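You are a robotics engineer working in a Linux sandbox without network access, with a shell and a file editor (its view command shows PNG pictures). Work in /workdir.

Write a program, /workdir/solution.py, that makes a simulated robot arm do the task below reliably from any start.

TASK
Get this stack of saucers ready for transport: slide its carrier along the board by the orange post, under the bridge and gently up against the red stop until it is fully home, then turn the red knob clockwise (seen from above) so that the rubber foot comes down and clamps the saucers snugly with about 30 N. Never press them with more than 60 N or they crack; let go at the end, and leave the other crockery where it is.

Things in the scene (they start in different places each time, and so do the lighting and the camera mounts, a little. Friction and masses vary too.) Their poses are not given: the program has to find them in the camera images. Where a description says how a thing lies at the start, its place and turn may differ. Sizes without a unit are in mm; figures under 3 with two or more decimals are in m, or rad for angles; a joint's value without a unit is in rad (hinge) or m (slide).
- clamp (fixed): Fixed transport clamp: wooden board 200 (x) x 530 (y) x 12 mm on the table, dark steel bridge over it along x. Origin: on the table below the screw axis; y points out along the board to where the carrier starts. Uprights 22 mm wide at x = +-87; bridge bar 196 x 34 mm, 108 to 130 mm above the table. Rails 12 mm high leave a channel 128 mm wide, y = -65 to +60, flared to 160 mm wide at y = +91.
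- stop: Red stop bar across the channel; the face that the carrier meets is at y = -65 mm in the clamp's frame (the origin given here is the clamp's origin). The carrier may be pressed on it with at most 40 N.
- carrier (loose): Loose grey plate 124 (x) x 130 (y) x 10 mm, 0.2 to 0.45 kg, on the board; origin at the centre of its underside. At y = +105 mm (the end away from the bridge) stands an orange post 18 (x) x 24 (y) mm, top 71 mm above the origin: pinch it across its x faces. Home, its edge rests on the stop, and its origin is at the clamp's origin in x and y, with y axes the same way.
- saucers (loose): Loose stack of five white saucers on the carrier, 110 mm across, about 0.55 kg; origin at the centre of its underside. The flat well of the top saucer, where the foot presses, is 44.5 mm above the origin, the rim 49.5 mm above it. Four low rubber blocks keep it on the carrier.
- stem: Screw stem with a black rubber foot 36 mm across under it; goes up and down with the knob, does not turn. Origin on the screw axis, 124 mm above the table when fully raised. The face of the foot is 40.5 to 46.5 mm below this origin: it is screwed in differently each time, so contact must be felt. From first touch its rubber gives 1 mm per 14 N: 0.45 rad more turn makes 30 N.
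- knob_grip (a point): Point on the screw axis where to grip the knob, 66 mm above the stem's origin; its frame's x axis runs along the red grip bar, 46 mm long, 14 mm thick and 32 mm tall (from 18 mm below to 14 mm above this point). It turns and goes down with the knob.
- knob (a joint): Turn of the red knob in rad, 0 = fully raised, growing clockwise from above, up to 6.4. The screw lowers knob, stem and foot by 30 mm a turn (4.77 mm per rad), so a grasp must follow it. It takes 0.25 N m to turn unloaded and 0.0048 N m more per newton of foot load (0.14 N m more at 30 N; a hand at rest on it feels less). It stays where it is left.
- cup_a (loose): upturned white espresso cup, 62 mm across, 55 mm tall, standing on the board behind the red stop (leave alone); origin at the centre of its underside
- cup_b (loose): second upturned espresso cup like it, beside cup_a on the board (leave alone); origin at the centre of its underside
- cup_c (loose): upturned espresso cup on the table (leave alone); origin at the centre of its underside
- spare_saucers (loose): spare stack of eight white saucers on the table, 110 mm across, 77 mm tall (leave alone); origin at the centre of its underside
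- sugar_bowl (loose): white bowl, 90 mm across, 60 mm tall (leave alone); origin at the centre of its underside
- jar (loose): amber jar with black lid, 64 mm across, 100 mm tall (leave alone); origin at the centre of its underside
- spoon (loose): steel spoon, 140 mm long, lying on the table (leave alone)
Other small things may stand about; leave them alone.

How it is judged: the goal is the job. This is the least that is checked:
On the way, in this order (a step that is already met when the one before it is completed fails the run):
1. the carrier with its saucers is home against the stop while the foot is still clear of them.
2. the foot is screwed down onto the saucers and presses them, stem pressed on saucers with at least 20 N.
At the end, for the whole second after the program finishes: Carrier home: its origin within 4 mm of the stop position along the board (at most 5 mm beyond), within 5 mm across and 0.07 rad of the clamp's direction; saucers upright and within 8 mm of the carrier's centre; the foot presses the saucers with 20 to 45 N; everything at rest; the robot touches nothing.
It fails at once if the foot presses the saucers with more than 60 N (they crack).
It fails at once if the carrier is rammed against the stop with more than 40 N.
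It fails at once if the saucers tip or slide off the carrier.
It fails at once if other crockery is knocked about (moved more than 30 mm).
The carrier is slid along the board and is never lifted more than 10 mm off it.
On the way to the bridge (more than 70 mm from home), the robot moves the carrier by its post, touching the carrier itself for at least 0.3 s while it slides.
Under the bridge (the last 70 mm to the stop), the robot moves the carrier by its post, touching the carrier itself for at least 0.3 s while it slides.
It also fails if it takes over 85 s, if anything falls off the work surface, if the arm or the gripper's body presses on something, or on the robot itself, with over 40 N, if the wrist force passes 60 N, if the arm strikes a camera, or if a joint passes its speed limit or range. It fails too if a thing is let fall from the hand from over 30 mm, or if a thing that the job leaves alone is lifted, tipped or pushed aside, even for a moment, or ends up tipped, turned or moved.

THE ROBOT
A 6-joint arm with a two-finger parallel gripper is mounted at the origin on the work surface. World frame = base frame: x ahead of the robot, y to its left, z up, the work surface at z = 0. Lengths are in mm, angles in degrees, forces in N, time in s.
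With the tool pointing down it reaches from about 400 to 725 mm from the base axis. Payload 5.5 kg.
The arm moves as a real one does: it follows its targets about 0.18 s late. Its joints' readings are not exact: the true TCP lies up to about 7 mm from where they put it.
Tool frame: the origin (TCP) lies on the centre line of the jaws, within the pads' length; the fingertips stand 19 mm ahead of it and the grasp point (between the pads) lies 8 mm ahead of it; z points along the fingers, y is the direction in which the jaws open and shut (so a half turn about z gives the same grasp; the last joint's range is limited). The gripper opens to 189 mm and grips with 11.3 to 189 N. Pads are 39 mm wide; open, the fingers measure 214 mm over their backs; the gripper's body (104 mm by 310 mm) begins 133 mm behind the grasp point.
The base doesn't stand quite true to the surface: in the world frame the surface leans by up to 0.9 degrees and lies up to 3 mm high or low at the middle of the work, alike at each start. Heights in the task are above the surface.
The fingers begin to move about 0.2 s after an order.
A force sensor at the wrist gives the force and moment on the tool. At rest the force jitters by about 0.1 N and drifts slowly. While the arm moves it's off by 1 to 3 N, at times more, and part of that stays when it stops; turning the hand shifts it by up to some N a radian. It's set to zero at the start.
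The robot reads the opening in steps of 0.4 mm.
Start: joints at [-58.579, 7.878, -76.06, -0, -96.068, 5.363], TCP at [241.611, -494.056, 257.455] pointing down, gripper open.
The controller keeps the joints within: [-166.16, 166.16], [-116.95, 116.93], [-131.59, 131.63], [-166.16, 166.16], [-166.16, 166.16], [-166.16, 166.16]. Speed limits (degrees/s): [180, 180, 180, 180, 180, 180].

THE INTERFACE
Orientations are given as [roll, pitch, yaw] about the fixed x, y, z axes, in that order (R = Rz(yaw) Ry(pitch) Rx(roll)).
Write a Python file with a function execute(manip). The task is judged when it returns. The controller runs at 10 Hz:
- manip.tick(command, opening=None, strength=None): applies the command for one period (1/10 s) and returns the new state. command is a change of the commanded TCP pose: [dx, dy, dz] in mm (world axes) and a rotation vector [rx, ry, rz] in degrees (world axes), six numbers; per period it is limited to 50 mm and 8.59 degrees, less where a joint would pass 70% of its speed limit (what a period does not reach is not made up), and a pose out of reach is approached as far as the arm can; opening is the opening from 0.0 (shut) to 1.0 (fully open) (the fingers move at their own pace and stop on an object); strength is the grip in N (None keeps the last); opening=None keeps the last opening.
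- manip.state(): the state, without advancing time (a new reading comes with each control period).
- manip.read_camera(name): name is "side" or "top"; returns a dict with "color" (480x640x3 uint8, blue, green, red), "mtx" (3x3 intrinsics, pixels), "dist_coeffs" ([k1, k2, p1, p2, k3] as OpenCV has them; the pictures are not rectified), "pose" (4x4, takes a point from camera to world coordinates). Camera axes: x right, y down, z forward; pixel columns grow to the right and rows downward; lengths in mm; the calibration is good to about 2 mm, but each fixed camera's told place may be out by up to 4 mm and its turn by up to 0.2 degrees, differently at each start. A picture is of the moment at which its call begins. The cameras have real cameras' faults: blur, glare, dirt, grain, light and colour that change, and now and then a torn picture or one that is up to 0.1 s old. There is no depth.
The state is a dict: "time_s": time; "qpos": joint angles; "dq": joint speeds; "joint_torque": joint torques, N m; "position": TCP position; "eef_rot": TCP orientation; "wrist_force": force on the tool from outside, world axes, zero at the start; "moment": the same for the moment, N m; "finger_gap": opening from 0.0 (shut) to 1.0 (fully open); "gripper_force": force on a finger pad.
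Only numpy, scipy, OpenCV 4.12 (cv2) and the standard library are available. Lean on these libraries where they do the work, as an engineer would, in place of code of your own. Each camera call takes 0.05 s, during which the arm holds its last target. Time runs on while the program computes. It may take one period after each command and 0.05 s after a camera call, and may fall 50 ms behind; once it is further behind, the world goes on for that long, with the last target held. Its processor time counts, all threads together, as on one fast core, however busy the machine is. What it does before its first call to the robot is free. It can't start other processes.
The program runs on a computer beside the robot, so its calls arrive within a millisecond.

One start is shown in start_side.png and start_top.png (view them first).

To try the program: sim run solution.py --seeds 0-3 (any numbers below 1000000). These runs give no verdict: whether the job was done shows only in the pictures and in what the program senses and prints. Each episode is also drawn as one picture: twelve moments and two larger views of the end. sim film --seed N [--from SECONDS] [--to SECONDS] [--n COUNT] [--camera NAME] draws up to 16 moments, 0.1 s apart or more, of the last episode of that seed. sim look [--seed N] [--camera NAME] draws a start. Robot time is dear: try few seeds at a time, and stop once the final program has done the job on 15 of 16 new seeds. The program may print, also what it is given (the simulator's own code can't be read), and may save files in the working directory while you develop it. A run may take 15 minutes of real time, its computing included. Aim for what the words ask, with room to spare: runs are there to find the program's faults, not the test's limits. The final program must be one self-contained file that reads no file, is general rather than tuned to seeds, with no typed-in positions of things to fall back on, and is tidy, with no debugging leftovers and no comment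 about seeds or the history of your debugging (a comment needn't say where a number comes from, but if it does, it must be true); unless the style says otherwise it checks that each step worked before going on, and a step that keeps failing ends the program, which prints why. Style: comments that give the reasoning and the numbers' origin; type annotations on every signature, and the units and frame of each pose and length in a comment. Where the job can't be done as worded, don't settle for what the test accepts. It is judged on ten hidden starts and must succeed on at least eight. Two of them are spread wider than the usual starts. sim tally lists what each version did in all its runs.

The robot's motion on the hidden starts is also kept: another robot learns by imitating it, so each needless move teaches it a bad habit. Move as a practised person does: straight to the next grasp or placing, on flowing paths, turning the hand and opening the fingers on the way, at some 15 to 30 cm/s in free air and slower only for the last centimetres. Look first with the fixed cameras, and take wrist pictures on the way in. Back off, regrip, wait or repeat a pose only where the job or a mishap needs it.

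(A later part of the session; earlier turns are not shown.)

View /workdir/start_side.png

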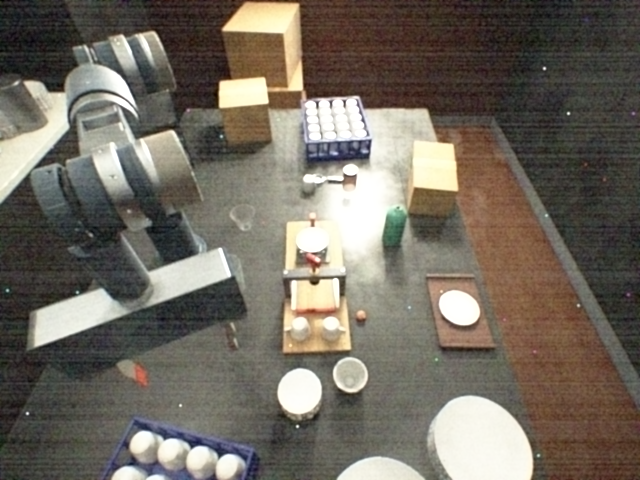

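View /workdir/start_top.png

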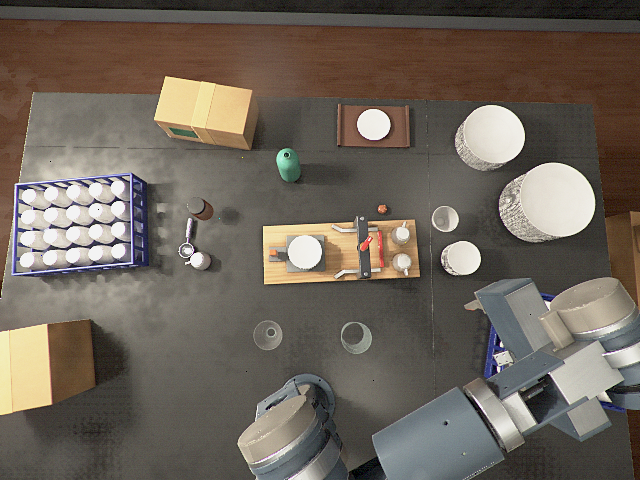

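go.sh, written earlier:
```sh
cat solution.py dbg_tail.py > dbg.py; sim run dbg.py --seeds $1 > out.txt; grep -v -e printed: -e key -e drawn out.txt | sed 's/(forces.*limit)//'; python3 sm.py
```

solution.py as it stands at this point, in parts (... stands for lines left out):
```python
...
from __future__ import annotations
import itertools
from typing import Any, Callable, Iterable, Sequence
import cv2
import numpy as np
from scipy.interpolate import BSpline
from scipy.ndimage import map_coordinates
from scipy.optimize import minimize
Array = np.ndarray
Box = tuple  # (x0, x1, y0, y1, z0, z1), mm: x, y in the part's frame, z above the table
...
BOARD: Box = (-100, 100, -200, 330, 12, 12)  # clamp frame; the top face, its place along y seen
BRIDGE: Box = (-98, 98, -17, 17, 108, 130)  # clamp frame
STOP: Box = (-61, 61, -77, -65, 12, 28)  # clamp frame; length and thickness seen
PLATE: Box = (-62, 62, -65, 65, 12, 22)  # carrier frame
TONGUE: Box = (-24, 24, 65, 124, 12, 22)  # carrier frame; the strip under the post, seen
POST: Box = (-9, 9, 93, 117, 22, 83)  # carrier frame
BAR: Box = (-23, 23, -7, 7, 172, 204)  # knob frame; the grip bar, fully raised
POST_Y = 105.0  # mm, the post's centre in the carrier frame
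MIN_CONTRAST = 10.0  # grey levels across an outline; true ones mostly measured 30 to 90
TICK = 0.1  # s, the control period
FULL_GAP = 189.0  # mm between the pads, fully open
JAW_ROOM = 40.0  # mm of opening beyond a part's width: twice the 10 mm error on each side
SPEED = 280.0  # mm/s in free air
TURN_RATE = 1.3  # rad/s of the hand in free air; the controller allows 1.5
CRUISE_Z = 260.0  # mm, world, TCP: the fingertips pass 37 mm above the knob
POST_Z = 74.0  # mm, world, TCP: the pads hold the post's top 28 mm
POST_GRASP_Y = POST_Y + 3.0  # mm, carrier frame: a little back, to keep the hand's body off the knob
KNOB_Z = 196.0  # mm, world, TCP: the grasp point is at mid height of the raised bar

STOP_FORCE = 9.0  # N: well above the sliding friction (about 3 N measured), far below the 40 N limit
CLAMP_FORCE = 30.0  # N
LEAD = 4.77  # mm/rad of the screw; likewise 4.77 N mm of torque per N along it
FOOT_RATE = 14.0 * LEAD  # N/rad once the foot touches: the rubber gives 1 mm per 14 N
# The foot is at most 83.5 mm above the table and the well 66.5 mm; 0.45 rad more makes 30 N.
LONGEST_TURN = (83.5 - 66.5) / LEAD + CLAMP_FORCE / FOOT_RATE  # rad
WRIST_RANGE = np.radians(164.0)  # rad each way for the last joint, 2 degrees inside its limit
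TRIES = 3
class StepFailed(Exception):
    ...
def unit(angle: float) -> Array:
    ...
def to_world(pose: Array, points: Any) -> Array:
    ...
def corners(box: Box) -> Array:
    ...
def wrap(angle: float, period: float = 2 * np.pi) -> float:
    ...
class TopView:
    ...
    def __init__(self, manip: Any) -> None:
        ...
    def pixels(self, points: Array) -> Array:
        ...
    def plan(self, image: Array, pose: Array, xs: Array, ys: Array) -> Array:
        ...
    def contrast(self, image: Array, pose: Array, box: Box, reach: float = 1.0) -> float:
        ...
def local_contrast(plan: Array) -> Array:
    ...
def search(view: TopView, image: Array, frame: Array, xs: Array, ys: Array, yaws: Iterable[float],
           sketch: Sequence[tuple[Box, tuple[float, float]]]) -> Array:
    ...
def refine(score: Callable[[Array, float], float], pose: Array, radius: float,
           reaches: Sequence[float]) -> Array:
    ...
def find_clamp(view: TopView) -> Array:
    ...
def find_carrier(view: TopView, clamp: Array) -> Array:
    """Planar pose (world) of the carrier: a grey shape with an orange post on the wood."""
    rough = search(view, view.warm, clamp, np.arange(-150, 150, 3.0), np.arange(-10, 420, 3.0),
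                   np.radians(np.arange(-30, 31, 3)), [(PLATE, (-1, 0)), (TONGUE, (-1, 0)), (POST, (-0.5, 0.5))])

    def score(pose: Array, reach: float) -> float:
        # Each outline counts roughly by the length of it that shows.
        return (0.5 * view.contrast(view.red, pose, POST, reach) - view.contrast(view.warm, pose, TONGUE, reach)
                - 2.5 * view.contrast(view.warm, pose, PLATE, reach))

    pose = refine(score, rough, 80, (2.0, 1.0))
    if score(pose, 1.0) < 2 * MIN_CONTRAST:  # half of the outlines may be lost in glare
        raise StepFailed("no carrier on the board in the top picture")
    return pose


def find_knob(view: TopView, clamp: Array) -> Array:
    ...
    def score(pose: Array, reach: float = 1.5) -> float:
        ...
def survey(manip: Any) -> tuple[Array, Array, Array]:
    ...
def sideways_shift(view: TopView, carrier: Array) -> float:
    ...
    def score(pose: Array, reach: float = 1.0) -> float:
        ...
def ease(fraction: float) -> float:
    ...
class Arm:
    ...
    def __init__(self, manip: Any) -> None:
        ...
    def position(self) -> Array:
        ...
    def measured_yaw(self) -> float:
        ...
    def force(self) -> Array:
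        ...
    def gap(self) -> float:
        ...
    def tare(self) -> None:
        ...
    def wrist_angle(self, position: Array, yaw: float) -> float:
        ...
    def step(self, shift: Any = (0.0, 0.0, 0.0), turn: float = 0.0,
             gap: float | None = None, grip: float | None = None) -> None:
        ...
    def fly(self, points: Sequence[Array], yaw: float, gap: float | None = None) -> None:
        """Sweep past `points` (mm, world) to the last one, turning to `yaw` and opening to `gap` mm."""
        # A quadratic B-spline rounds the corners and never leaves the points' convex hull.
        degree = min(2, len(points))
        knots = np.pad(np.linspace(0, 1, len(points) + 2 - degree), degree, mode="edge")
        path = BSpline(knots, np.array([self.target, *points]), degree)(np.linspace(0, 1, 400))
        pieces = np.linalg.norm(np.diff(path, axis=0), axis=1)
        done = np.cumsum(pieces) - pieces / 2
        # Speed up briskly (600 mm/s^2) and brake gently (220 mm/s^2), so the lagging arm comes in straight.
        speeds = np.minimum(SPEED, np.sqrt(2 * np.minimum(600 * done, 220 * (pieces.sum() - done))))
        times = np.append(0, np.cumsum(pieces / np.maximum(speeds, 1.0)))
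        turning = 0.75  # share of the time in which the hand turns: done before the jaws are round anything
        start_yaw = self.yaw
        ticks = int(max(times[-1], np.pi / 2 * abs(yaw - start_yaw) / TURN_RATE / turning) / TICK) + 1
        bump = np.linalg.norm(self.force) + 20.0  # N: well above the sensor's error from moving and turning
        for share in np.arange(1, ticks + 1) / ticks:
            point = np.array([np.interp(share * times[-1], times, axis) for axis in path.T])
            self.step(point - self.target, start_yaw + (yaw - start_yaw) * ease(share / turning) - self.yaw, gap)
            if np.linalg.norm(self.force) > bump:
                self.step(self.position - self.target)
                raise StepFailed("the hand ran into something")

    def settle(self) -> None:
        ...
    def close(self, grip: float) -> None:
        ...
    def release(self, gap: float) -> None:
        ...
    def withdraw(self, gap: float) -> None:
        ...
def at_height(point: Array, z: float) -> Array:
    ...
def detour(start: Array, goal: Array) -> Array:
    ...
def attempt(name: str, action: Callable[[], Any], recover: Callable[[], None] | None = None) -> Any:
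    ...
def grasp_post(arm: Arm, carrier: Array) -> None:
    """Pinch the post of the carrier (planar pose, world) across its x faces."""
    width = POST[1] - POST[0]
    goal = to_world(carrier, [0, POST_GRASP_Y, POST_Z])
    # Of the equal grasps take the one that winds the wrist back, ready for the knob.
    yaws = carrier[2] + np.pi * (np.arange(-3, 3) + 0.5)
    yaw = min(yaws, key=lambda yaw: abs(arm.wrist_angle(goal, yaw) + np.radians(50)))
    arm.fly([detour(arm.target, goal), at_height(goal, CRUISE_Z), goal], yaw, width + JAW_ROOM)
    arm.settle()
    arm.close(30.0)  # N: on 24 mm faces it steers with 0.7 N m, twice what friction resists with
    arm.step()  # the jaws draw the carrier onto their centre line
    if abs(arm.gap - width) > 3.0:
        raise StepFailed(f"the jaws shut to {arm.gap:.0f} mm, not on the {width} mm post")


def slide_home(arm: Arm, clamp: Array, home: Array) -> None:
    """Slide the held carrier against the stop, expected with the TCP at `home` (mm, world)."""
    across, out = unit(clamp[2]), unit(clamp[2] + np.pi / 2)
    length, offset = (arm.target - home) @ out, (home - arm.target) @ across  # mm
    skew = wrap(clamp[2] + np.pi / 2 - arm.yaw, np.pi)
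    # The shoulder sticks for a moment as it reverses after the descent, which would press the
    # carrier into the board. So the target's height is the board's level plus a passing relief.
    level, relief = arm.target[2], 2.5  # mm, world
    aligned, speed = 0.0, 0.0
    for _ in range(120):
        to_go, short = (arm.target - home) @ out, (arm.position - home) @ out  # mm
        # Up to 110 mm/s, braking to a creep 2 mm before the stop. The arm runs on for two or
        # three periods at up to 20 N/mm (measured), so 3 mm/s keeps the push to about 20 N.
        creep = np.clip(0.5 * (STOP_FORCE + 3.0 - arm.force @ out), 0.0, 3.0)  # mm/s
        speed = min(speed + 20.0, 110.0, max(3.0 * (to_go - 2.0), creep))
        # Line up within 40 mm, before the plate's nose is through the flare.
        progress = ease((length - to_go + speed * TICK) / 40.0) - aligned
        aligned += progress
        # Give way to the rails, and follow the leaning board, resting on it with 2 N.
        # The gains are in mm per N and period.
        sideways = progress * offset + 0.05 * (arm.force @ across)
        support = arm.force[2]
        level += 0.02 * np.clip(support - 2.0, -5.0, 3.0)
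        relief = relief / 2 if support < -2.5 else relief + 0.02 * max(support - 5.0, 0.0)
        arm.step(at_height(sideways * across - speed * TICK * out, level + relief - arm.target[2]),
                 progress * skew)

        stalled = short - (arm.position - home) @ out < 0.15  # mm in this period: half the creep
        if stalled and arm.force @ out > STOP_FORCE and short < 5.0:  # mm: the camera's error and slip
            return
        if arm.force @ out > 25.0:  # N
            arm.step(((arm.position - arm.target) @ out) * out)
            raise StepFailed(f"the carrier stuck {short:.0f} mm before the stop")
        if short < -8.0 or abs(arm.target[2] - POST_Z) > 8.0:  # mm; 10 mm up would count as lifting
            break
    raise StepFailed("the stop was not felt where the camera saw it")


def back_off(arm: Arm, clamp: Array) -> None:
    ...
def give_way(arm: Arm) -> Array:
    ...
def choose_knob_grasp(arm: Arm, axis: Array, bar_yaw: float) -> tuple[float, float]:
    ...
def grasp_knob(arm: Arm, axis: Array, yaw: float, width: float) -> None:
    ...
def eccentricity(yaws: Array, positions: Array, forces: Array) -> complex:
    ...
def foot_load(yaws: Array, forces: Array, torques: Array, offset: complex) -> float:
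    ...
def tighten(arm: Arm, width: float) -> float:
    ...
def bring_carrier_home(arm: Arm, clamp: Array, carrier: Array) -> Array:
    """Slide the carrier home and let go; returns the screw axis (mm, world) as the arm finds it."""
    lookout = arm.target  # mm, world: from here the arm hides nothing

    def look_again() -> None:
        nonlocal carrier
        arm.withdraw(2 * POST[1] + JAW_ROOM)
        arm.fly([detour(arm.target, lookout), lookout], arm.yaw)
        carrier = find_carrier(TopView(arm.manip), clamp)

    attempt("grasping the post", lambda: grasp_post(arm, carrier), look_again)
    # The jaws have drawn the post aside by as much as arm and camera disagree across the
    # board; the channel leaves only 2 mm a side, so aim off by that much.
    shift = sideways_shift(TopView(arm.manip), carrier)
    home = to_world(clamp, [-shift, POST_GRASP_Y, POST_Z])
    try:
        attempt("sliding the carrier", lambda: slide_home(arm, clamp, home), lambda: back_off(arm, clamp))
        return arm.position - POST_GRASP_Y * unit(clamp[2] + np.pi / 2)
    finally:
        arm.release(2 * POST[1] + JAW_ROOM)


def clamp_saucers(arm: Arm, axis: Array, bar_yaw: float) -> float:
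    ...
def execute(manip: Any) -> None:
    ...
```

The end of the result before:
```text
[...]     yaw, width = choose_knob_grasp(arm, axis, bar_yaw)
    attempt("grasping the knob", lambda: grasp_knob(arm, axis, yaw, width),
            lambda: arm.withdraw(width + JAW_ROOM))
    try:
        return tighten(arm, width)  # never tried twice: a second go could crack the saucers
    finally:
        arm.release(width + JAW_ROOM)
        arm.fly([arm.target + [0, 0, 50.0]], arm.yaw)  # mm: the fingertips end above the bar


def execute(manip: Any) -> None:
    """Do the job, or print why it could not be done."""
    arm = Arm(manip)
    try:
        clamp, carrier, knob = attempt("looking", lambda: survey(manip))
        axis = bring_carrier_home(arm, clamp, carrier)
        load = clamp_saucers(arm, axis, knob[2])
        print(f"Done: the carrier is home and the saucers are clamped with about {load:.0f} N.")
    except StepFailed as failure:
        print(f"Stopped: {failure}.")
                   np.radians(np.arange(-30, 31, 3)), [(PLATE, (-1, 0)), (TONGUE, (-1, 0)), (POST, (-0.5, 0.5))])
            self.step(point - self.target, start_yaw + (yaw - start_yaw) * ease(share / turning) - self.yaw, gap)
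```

```bash
cd /workdir; cat > p4.py <<'EOF'
s=open('solution.py').read()
def rep(a,b):
    global s
    assert s.count(a)==1,a
    s=s.replace(a,b)
rep('''    arm.step()  # the jaws draw the carrier onto their centre line
    if abs(arm.gap - width) > 3.0:
''','''    arm.step([0.0, 0.0, RELIEF])  # meanwhile the jaws draw the post onto their centre line
    if abs(arm.gap - width) > 4.0:  # mm: a post still askew in the jaws reads a little wide
''')
rep('''    # The shoulder sticks for a moment as it reverses after the descent, which would press the
    # carrier into the board. So the target's height is the board's level plus a passing relief.
    level, relief = arm.target[2], 2.5  # mm, world
''','''    # The target's height (mm, world) is a slowly learned level plus a relief that goes as
    # soon as the hand begins to bear the carrier's weight.
    level, relief = POST_Z, arm.target[2] - POST_Z
''')
rep('''
STOP_FORCE =''','''# The shoulder sticks for a moment as it reverses after the descent, which would press the
# carrier into the board; it came free with the target 2 to 4 mm higher (measured).
RELIEF = 2.5  # mm, upwards

STOP_FORCE =''')
rep('''    rough = search(view, view.warm, clamp, np.arange(-150, 150, 3.0), np.arange(-10, 420, 3.0),
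                   np.radians(np.arange(-30, 31, 3)), [(PLATE, (-1, 0)), (TONGUE, (-1, 0)), (POST, (-0.5, 0.5))])
''','''    sketch = [(PLATE, (-1, 0)), (TONGUE, (-1, 0)), (POST, (-0.5, 0.5))]
    rough = search(view, view.warm, clamp, np.arange(-150, 150, 3.0), np.arange(-10, 420, 3.0),
                   np.radians(np.arange(-30, 31, 3)), sketch)
''')
rep('''            self.step(point - self.target, start_yaw + (yaw - start_yaw) * ease(share / turning) - self.yaw, gap)
''','''            heading = start_yaw + (yaw - start_yaw) * ease(share / turning)
            self.step(point - self.target, heading - self.yaw, gap)
''')
rep("    width = POST[1] - POST[0]\n    goal = to_world(carrier, [0, POST_GRASP_Y, POST_Z])\n","    width = POST[1] - POST[0]  # mm\n    goal = to_world(carrier, [0, POST_GRASP_Y, POST_Z])  # mm, world\n")
rep("    home = to_world(clamp, [-shift, POST_GRASP_Y, POST_Z])\n","    home = to_world(clamp, [-shift, POST_GRASP_Y, POST_Z])  # mm, world\n")
open('solution.py','w').write(s)
EOF
python3 p4.py; bash go.sh 2,6,8
python3 - <<'E'
import numpy as np,pickle,glob
def ray(T,K,u): T=np.array(T);return T[:,3],T[:,:3]@[(u[0]-K[1])/K[0],(u[1]-K[2])/K[0],1]
a,u=ray([[-0.0059,-0.9869,0.1614,350.7445],[-1.0,0.0054,-0.0039,-55.5117],[0.003,-0.1614,-0.9869,1254.4053]],(366.7,320.8,231.7),(278,153))
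b,v=ray([[0.9995,0.0302,-0.0095,548.3115],[0.0287,-0.74,0.672,-821.7784],[0.0133,-0.6719,-0.7405,969.6786]],(349.6,320.8,244.4),(392,209))
t=np.linalg.lstsq(np.c_[u,-v],b-a,rcond=None)[0];print('bottle tip',a+u*t[0],b+v*t[1])
m=[]
for f in glob.glob('data/r_*.pkl'):
    L,P=pickle.load(open(f,'rb'));c=P['poses'][0];i=[l['tag'] for l in L].index('close');p=np.array([l['position'] for l in L[:i]])
    near=np.linalg.norm(p[:,:2]-c[:2],axis=1)<90
    if near.any(): m.append(p[near,2].min()-19-204)
print('fingertip clearance over knob',min(m))
E
```

```text
seed 2: ran (17.95 s, 0.25 s of it while the program computed)
  peaks : {'wrist_N': 14.06, 'joint_speed': 0.38}
    Done: the carrier is home and the saucers are clamped with about 30 N.
seed 6: ran (17.84 s, 0.24 s of it while the program computed)
  peaks : {'wrist_N': 18.91, 'joint_speed': 0.29}
    Done: the carrier is home and the saucers are clamped with about 30 N.
seed 8: ran (18.43 s, 0.23 s of it while the program computed)
  peaks : {'wrist_N': 30.5, 'joint_speed': 0.37}
    Done: the carrier is home and the saucers are clamped with about 30 N.
3 run
2 345.22 c [609. -63.] -12 sh 8.27398371950804 home [ -8.5 109.5  74.7] dz 0.7 Fx 3 Fy 5 Fz -5..7 stop 11 | w 14 n 0 Fc 10 e 0.8-0.1j F 5/2 turn 2.63 q6 -137 base 0.25 slope 0.29 res 0.006 Nang 30 Ntq 28
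6 372.58 c [ 661. -244.] 8 sh 2.481003570622505 home [ -1.8 108.7  74.6] dz 0.9 Fx 2 Fy 4 Fz -5..7 stop 12 | w 46 n 0 Fc 2 e -4.0-0.0j F 11/9 turn 2.31 q6 -80 base 0.25 slope 0.36 res 0.007 Nang 28 Ntq 31
8 366.56 c [ 501. -117.] 8 sh 3.6973578273520733 home [ -3.1 108.9  74.8] dz 2.2 Fx 9 Fy 8 Fz -6..25 stop 16 | w 14 n 5 Fc 21 e -0.7+0.1j F 8/8 turn 2.45 q6 -157 base 0.26 slope 0.33 res 0.005 Nang 29 Ntq 30
bottle tip [774.35671327  70.99361578 175.12173505] [774.84724575  71.04590366 175.32039483]
fingertip clearance over knob 35.20730611537846
```

```bash
cd /workdir; cat solution.py - > inj.py <<'E'

_sv=survey
def survey(manip):
    c,k,n=_sv(manip);return c,k+45*unit(k[2]+np.pi/2),n
E
sim run inj.py --seeds 12 | sed 's/(forces.*limit)//'; sim run solution.py --seeds 500-515 | sed 's/(forces.*limit)//' | grep -v printed
```

```text
seed 12: ran (30.88 s, 0.23 s of it while the program computed)
  peaks : {'wrist_N': 15.04, 'joint_speed': 0.45}
  printed:
    grasping the post: the jaws found nothing to hold; trying again
    Done: the carrier is home and the saucers are clamped with about 31 N.
seed 12 drawn, picture: /workdir/pics/film_64_12.png
1 run
seed 500: ran (19.26 s, 0.26 s of it while the program computed)
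  peaks : {'wrist_N': 26.2, 'joint_speed': 0.26}
    Done: the carrier is home and the saucers are clamped with about 31 N.
seed 501: ran (19.46 s, 0.26 s of it while the program computed)
  peaks : {'wrist_N': 15.31, 'joint_speed': 0.26}
    Done: the carrier is home and the saucers are clamped with about 30 N.
seed 502: ran (18.42 s, 0.23 s of it while the program computed)
  peaks : {'wrist_N': 17.48, 'joint_speed': 0.44}
    Done: the carrier is home and the saucers are clamped with about 30 N.
seed 503: ran (18.17 s, 0.27 s of it while the program computed)
  peaks : {'wrist_N': 14.47, 'joint_speed': 0.41}
    Done: the carrier is home and the saucers are clamped with about 30 N.
seed 504: ran (18.42 s, 0.23 s of it while the program computed)
  peaks : {'wrist_N': 15.08, 'joint_speed': 0.4}
    Done: the carrier is home and the saucers are clamped with about 31 N.
seed 505: ran (19.92 s, 0.23 s of it while the program computed)
  peaks : {'wrist_N': 36.08, 'joint_speed': 0.27}
    Done: the carrier is home and the saucers are clamped with about 30 N.
seed 506: ran (17.82 s, 0.23 s of it while the program computed)
  peaks : {'wrist_N': 26.96, 'joint_speed': 0.26}
    Done: the carrier is home and the saucers are clamped with about 30 N.
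seed 507: ran (17.52 s, 0.22 s of it while the program computed)
  peaks : {'wrist_N': 36.71, 'joint_speed': 0.27}
    Done: the carrier is home and the saucers are clamped with about 30 N.
seed 508: ran (17.9 s, 0.2 s of it while the program computed)
  peaks : {'wrist_N': 12.15, 'joint_speed': 0.25}
    Done: the carrier is home and the saucers are clamped with about 30 N.
seed 509: ran (18.5 s, 0.2 s of it while the program computed)
  peaks : {'wrist_N': 18.2, 'joint_speed': 0.27}
    Done: the carrier is home and the saucers are clamped with about 30 N.
seed 510: ran (17.69 s, 0.19 s of it while the program computed)
  peaks : {'wrist_N': 26.87, 'joint_speed': 0.43}
    Done: the carrier is home and the saucers are clamped with about 30 N.
seed 511: ran (18.72 s, 0.22 s of it while the program computed)
  peaks : {'wrist_N': 32.18, 'joint_speed': 0.38}
    Done: the carrier is home and the saucers are clamped with about 31 N.
seed 512: ran (17.51 s, 0.21 s of it while the program computed)
  peaks : {'wrist_N': 21.6, 'joint_speed': 0.46}
    Done: the carrier is home and the saucers are clamped with about 30 N.
seed 513: ran (17.93 s, 0.23 s of it while the program computed)
  peaks : {'wrist_N': 20.02, 'joint_speed': 0.27}
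    Done: the carrier is home and the saucers are clamped with about 30 N.
seed 514: ran (18.53 s, 0.23 s of it while the program computed)
  peaks : {'wrist_N': 29.31, 'joint_speed': 0.37}
    Done: the carrier is home and the saucers are clamped with about 30 N.
seed 515: ran (18.42 s, 0.23 s of it while the program computed)
  peaks : {'wrist_N': 30.16, 'joint_speed': 0.28}
    Done: the carrier is home and the saucers are clamped with about 33 N.
seed 500 drawn, picture: /workdir/pics/film_80_500.png
seed 501 drawn, picture: /workdir/pics/film_80_501.png
seed 502 drawn, picture: /workdir/pics/film_80_502.png
seed 503 drawn, picture: /workdir/pics/film_80_503.png
seed 504 drawn, picture: /workdir/pics/film_80_504.png
seed 505 drawn, picture: /workdir/pics/film_80_505.png
seed 506 drawn, picture: /workdir/pics/film_80_506.png
seed 507 drawn, picture: /workdir/pics/film_80_507.png
seed 508 drawn, picture: /workdir/pics/film_80_508.png
seed 509 drawn, picture: /workdir/pics/film_80_509.png
seed 510 drawn, picture: /workdir/pics/film_80_510.png
seed 511 drawn, picture: /workdir/pics/film_80_511.png
seed 512 drawn, picture: /workdir/pics/film_80_512.png
seed 513 drawn, picture: /workdir/pics/film_80_513.png
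seed 514 drawn, picture: /workdir/pics/film_80_514.png
seed 515 drawn, picture: /workdir/pics/film_80_515.png
16 run
```

```bash
cd /workdir; python3 - <<'E'
import cv2,numpy as np
o=[];d=[]
for s in range(500,516):
    im=cv2.imread(f'pics/film_80_{s}.png');c=cv2.resize(im[830:1010,830:1010],None,fx=2.6,fy=2.6,interpolation=cv2.INTER_CUBIC);cv2.putText(c,str(s),(4,20),0,.7,(0,255,0),2);o.append(c)
    d.append(cv2.resize(np.hstack([im[60:200,100:210],im[510:650,1000:1110]]),None,fx=2.2,fy=2.2,interpolation=cv2.INTER_CUBIC))
for n,x in(('a',o),('b',d)):cv2.imwrite(n+'.png',np.vstack([np.hstack(x[i:i+4]) for i in range(0,16,4)]))
E
sim tally; grep -n "print\|open(\|seed" solution.py
```

View /workdir/a.png

View /workdir/b.png

```text
version 1, grab.py: 6 runs, on seeds 0-5; peak wrist force 0 N, highest fall 0 mm, largest shift of a thing to be left alone 0 mm
version 2, e1.py: 2 runs, on seeds 2-3; peak wrist force 33 N, highest fall 0 mm, largest shift of a thing to be left alone 0 mm
version 3, dbg.py: 4 runs, on seeds 0-3; peak wrist force 28 N, highest fall 0 mm, largest shift of a thing to be left alone 0 mm
version 4, dbg.py: 8 runs, on seeds 4-11; peak wrist force 38 N, highest fall 0 mm, largest shift of a thing to be left alone 0 mm
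version 5, grab.py: 33 runs, on seeds 100-132; peak wrist force 0 N, highest fall 0 mm, largest shift of a thing to be left alone 0 mm
version 6, dbg.py: 3 runs, on seeds 4,8,11; peak wrist force 29 N, highest fall 0 mm, largest shift of a thing to be left alone 0 mm
version 7, dbg.py: 2 runs, on seeds 2-3; peak wrist force 29 N, highest fall 0 mm, largest shift of a thing to be left alone 0 mm
version 8, dbg.py: 2 runs, on seeds 5-6; peak wrist force 35 N, highest fall 0 mm, largest shift of a thing to be left alone 0 mm
version 9, dbg.py: 3 runs, on seeds 2,6,8; peak wrist force 30 N, highest fall 0 mm, largest shift of a thing to be left alone 0 mm
version 10, inj.py: 1 runs, on seeds 12; peak wrist force 15 N, highest fall 0 mm, largest shift of a thing to be left alone 0 mm
version 11, solution.py as it stands: 16 runs, on seeds 500-515; peak wrist force 37 N, highest fall 0 mm, largest shift of a thing to be left alone 0 mm
366:            print(f"{name}: {failure}; trying again")
578:    """Do the job, or print why it could not be done."""
584:        print(f"Done: the carrier is home and the saucers are clamped with about {load:.0f} N.")
586:        print(f"Stopped: {failure}.")
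```

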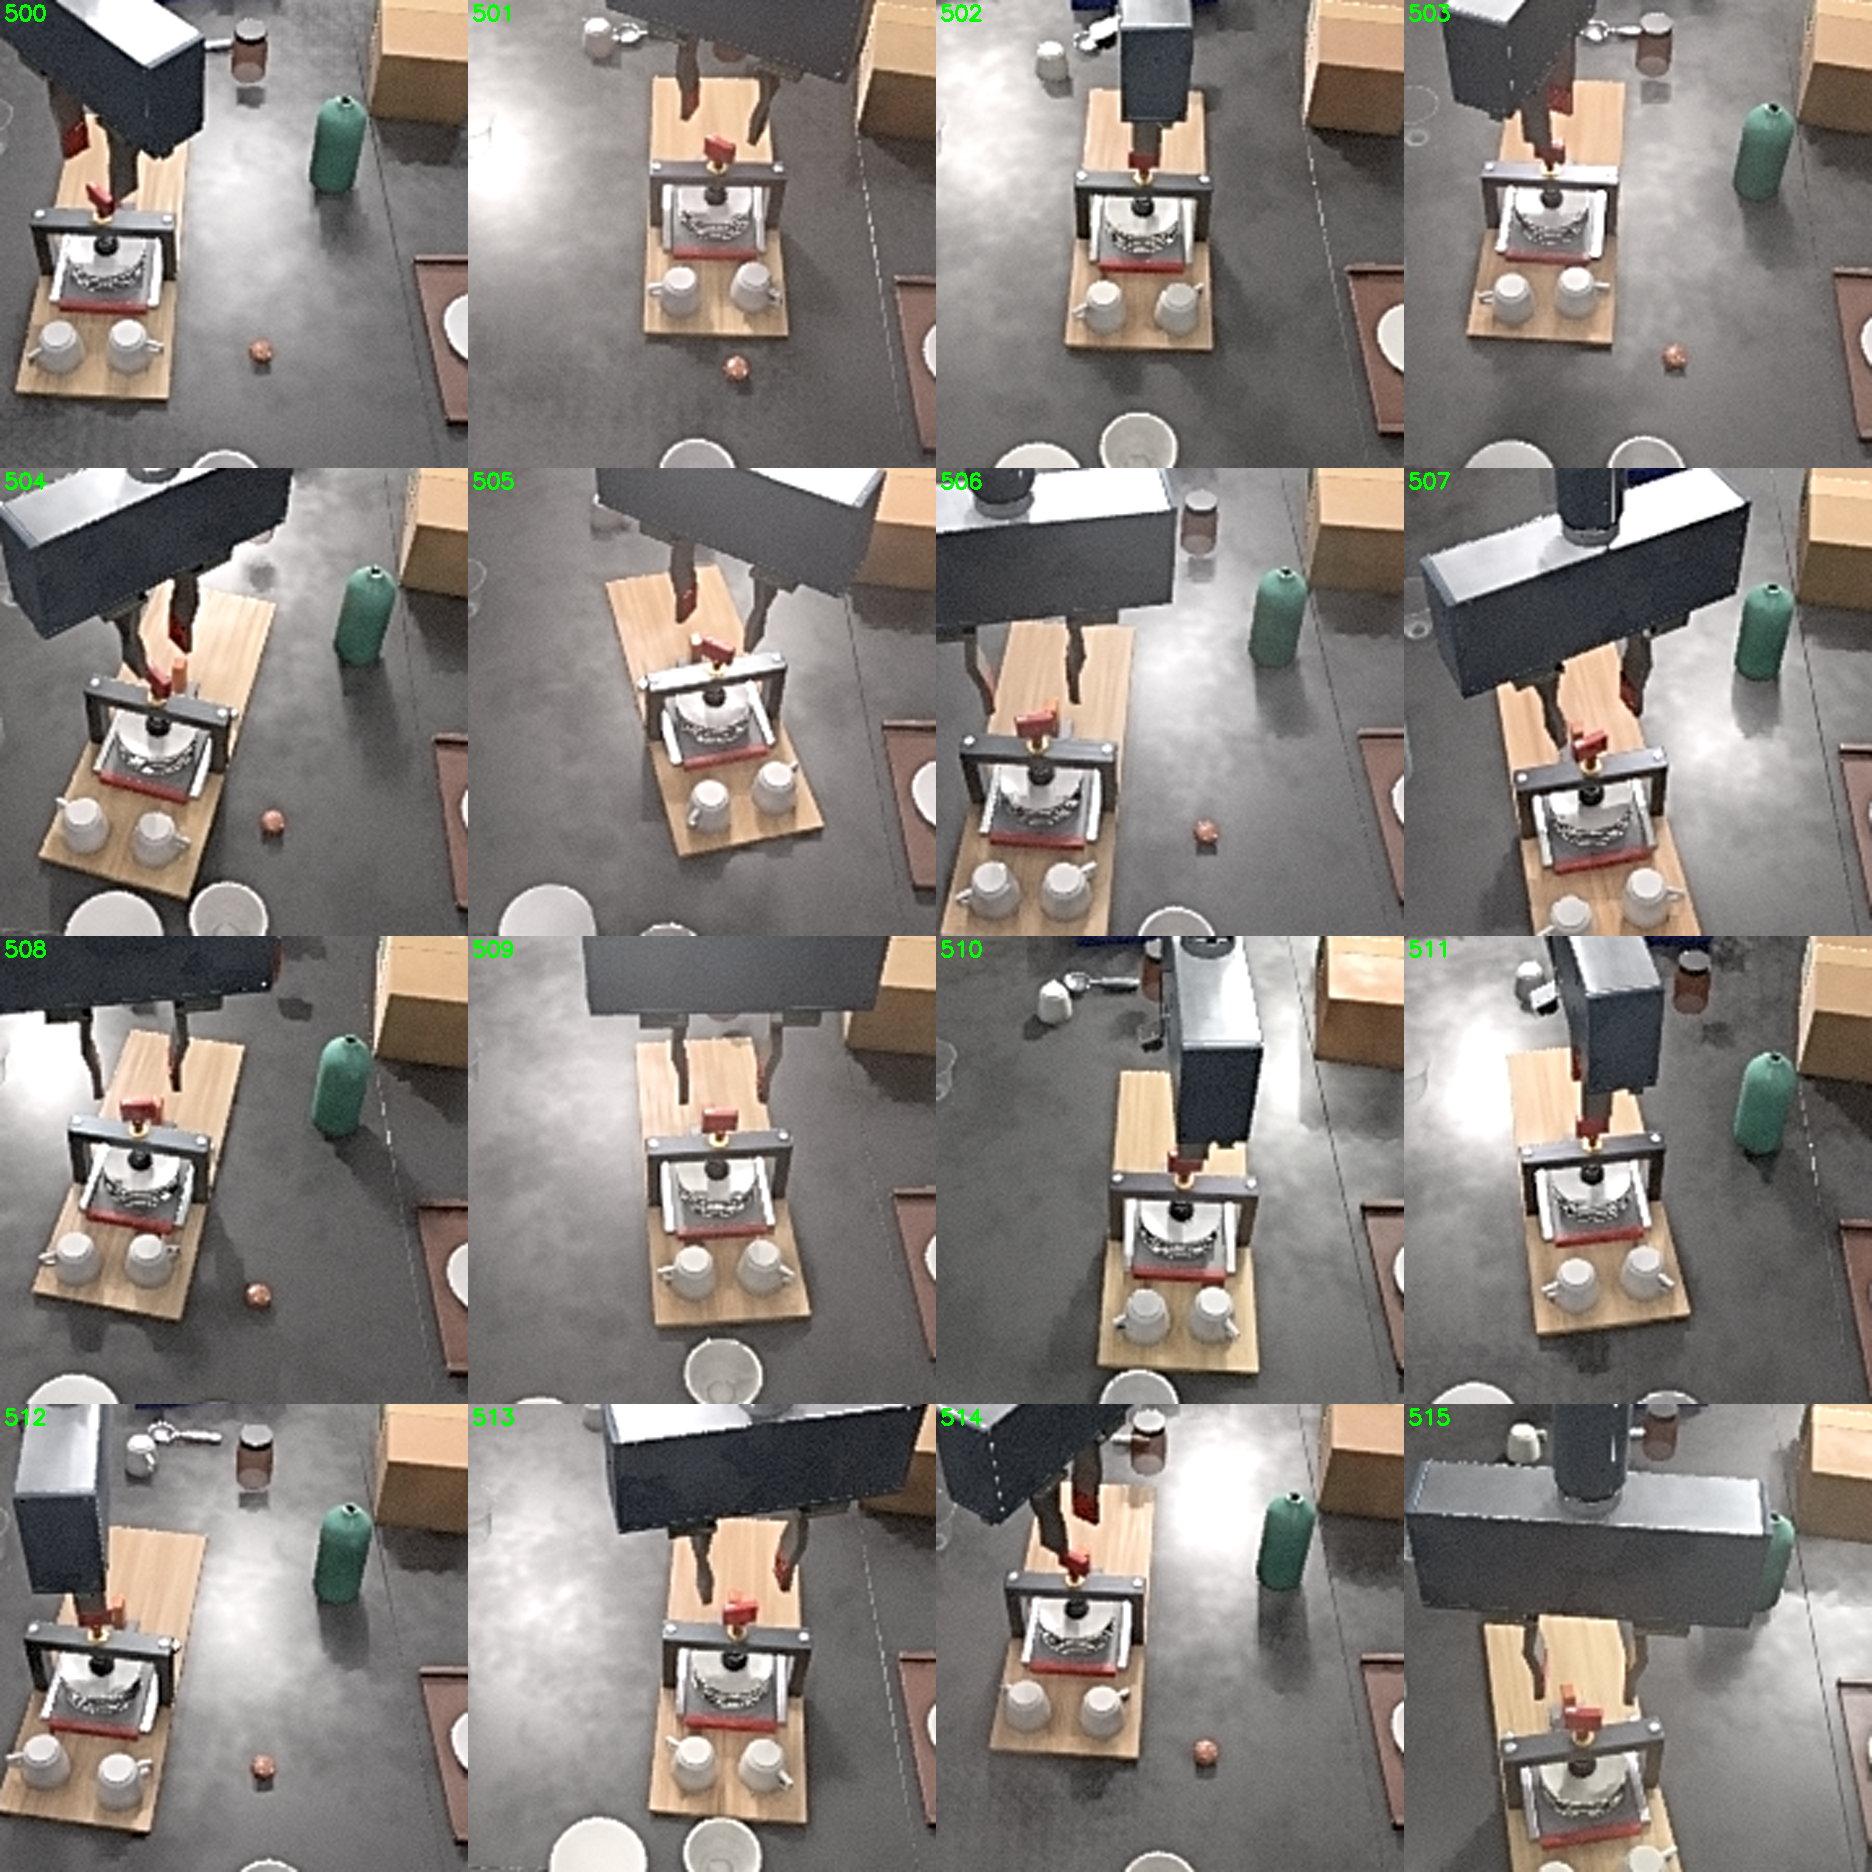

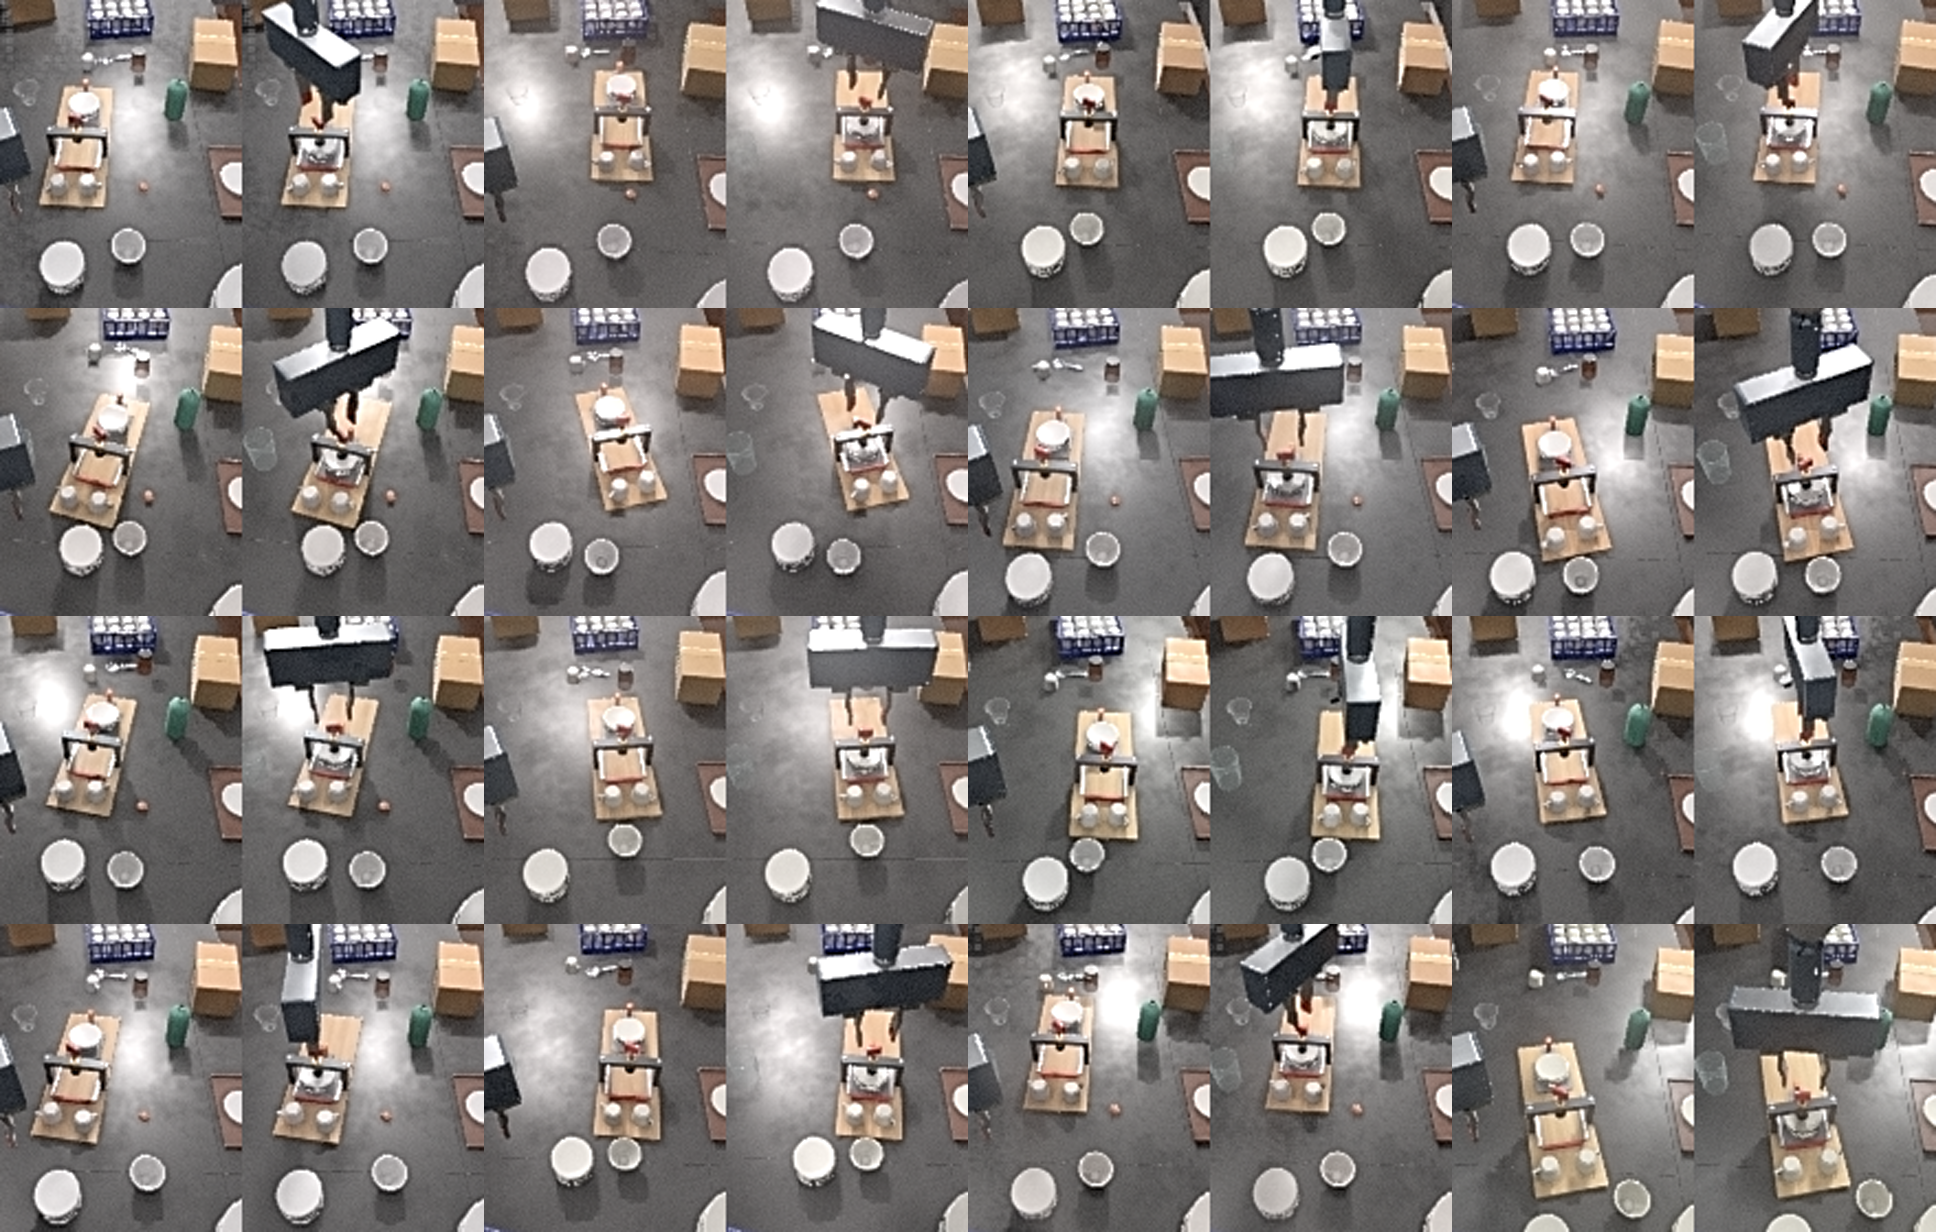

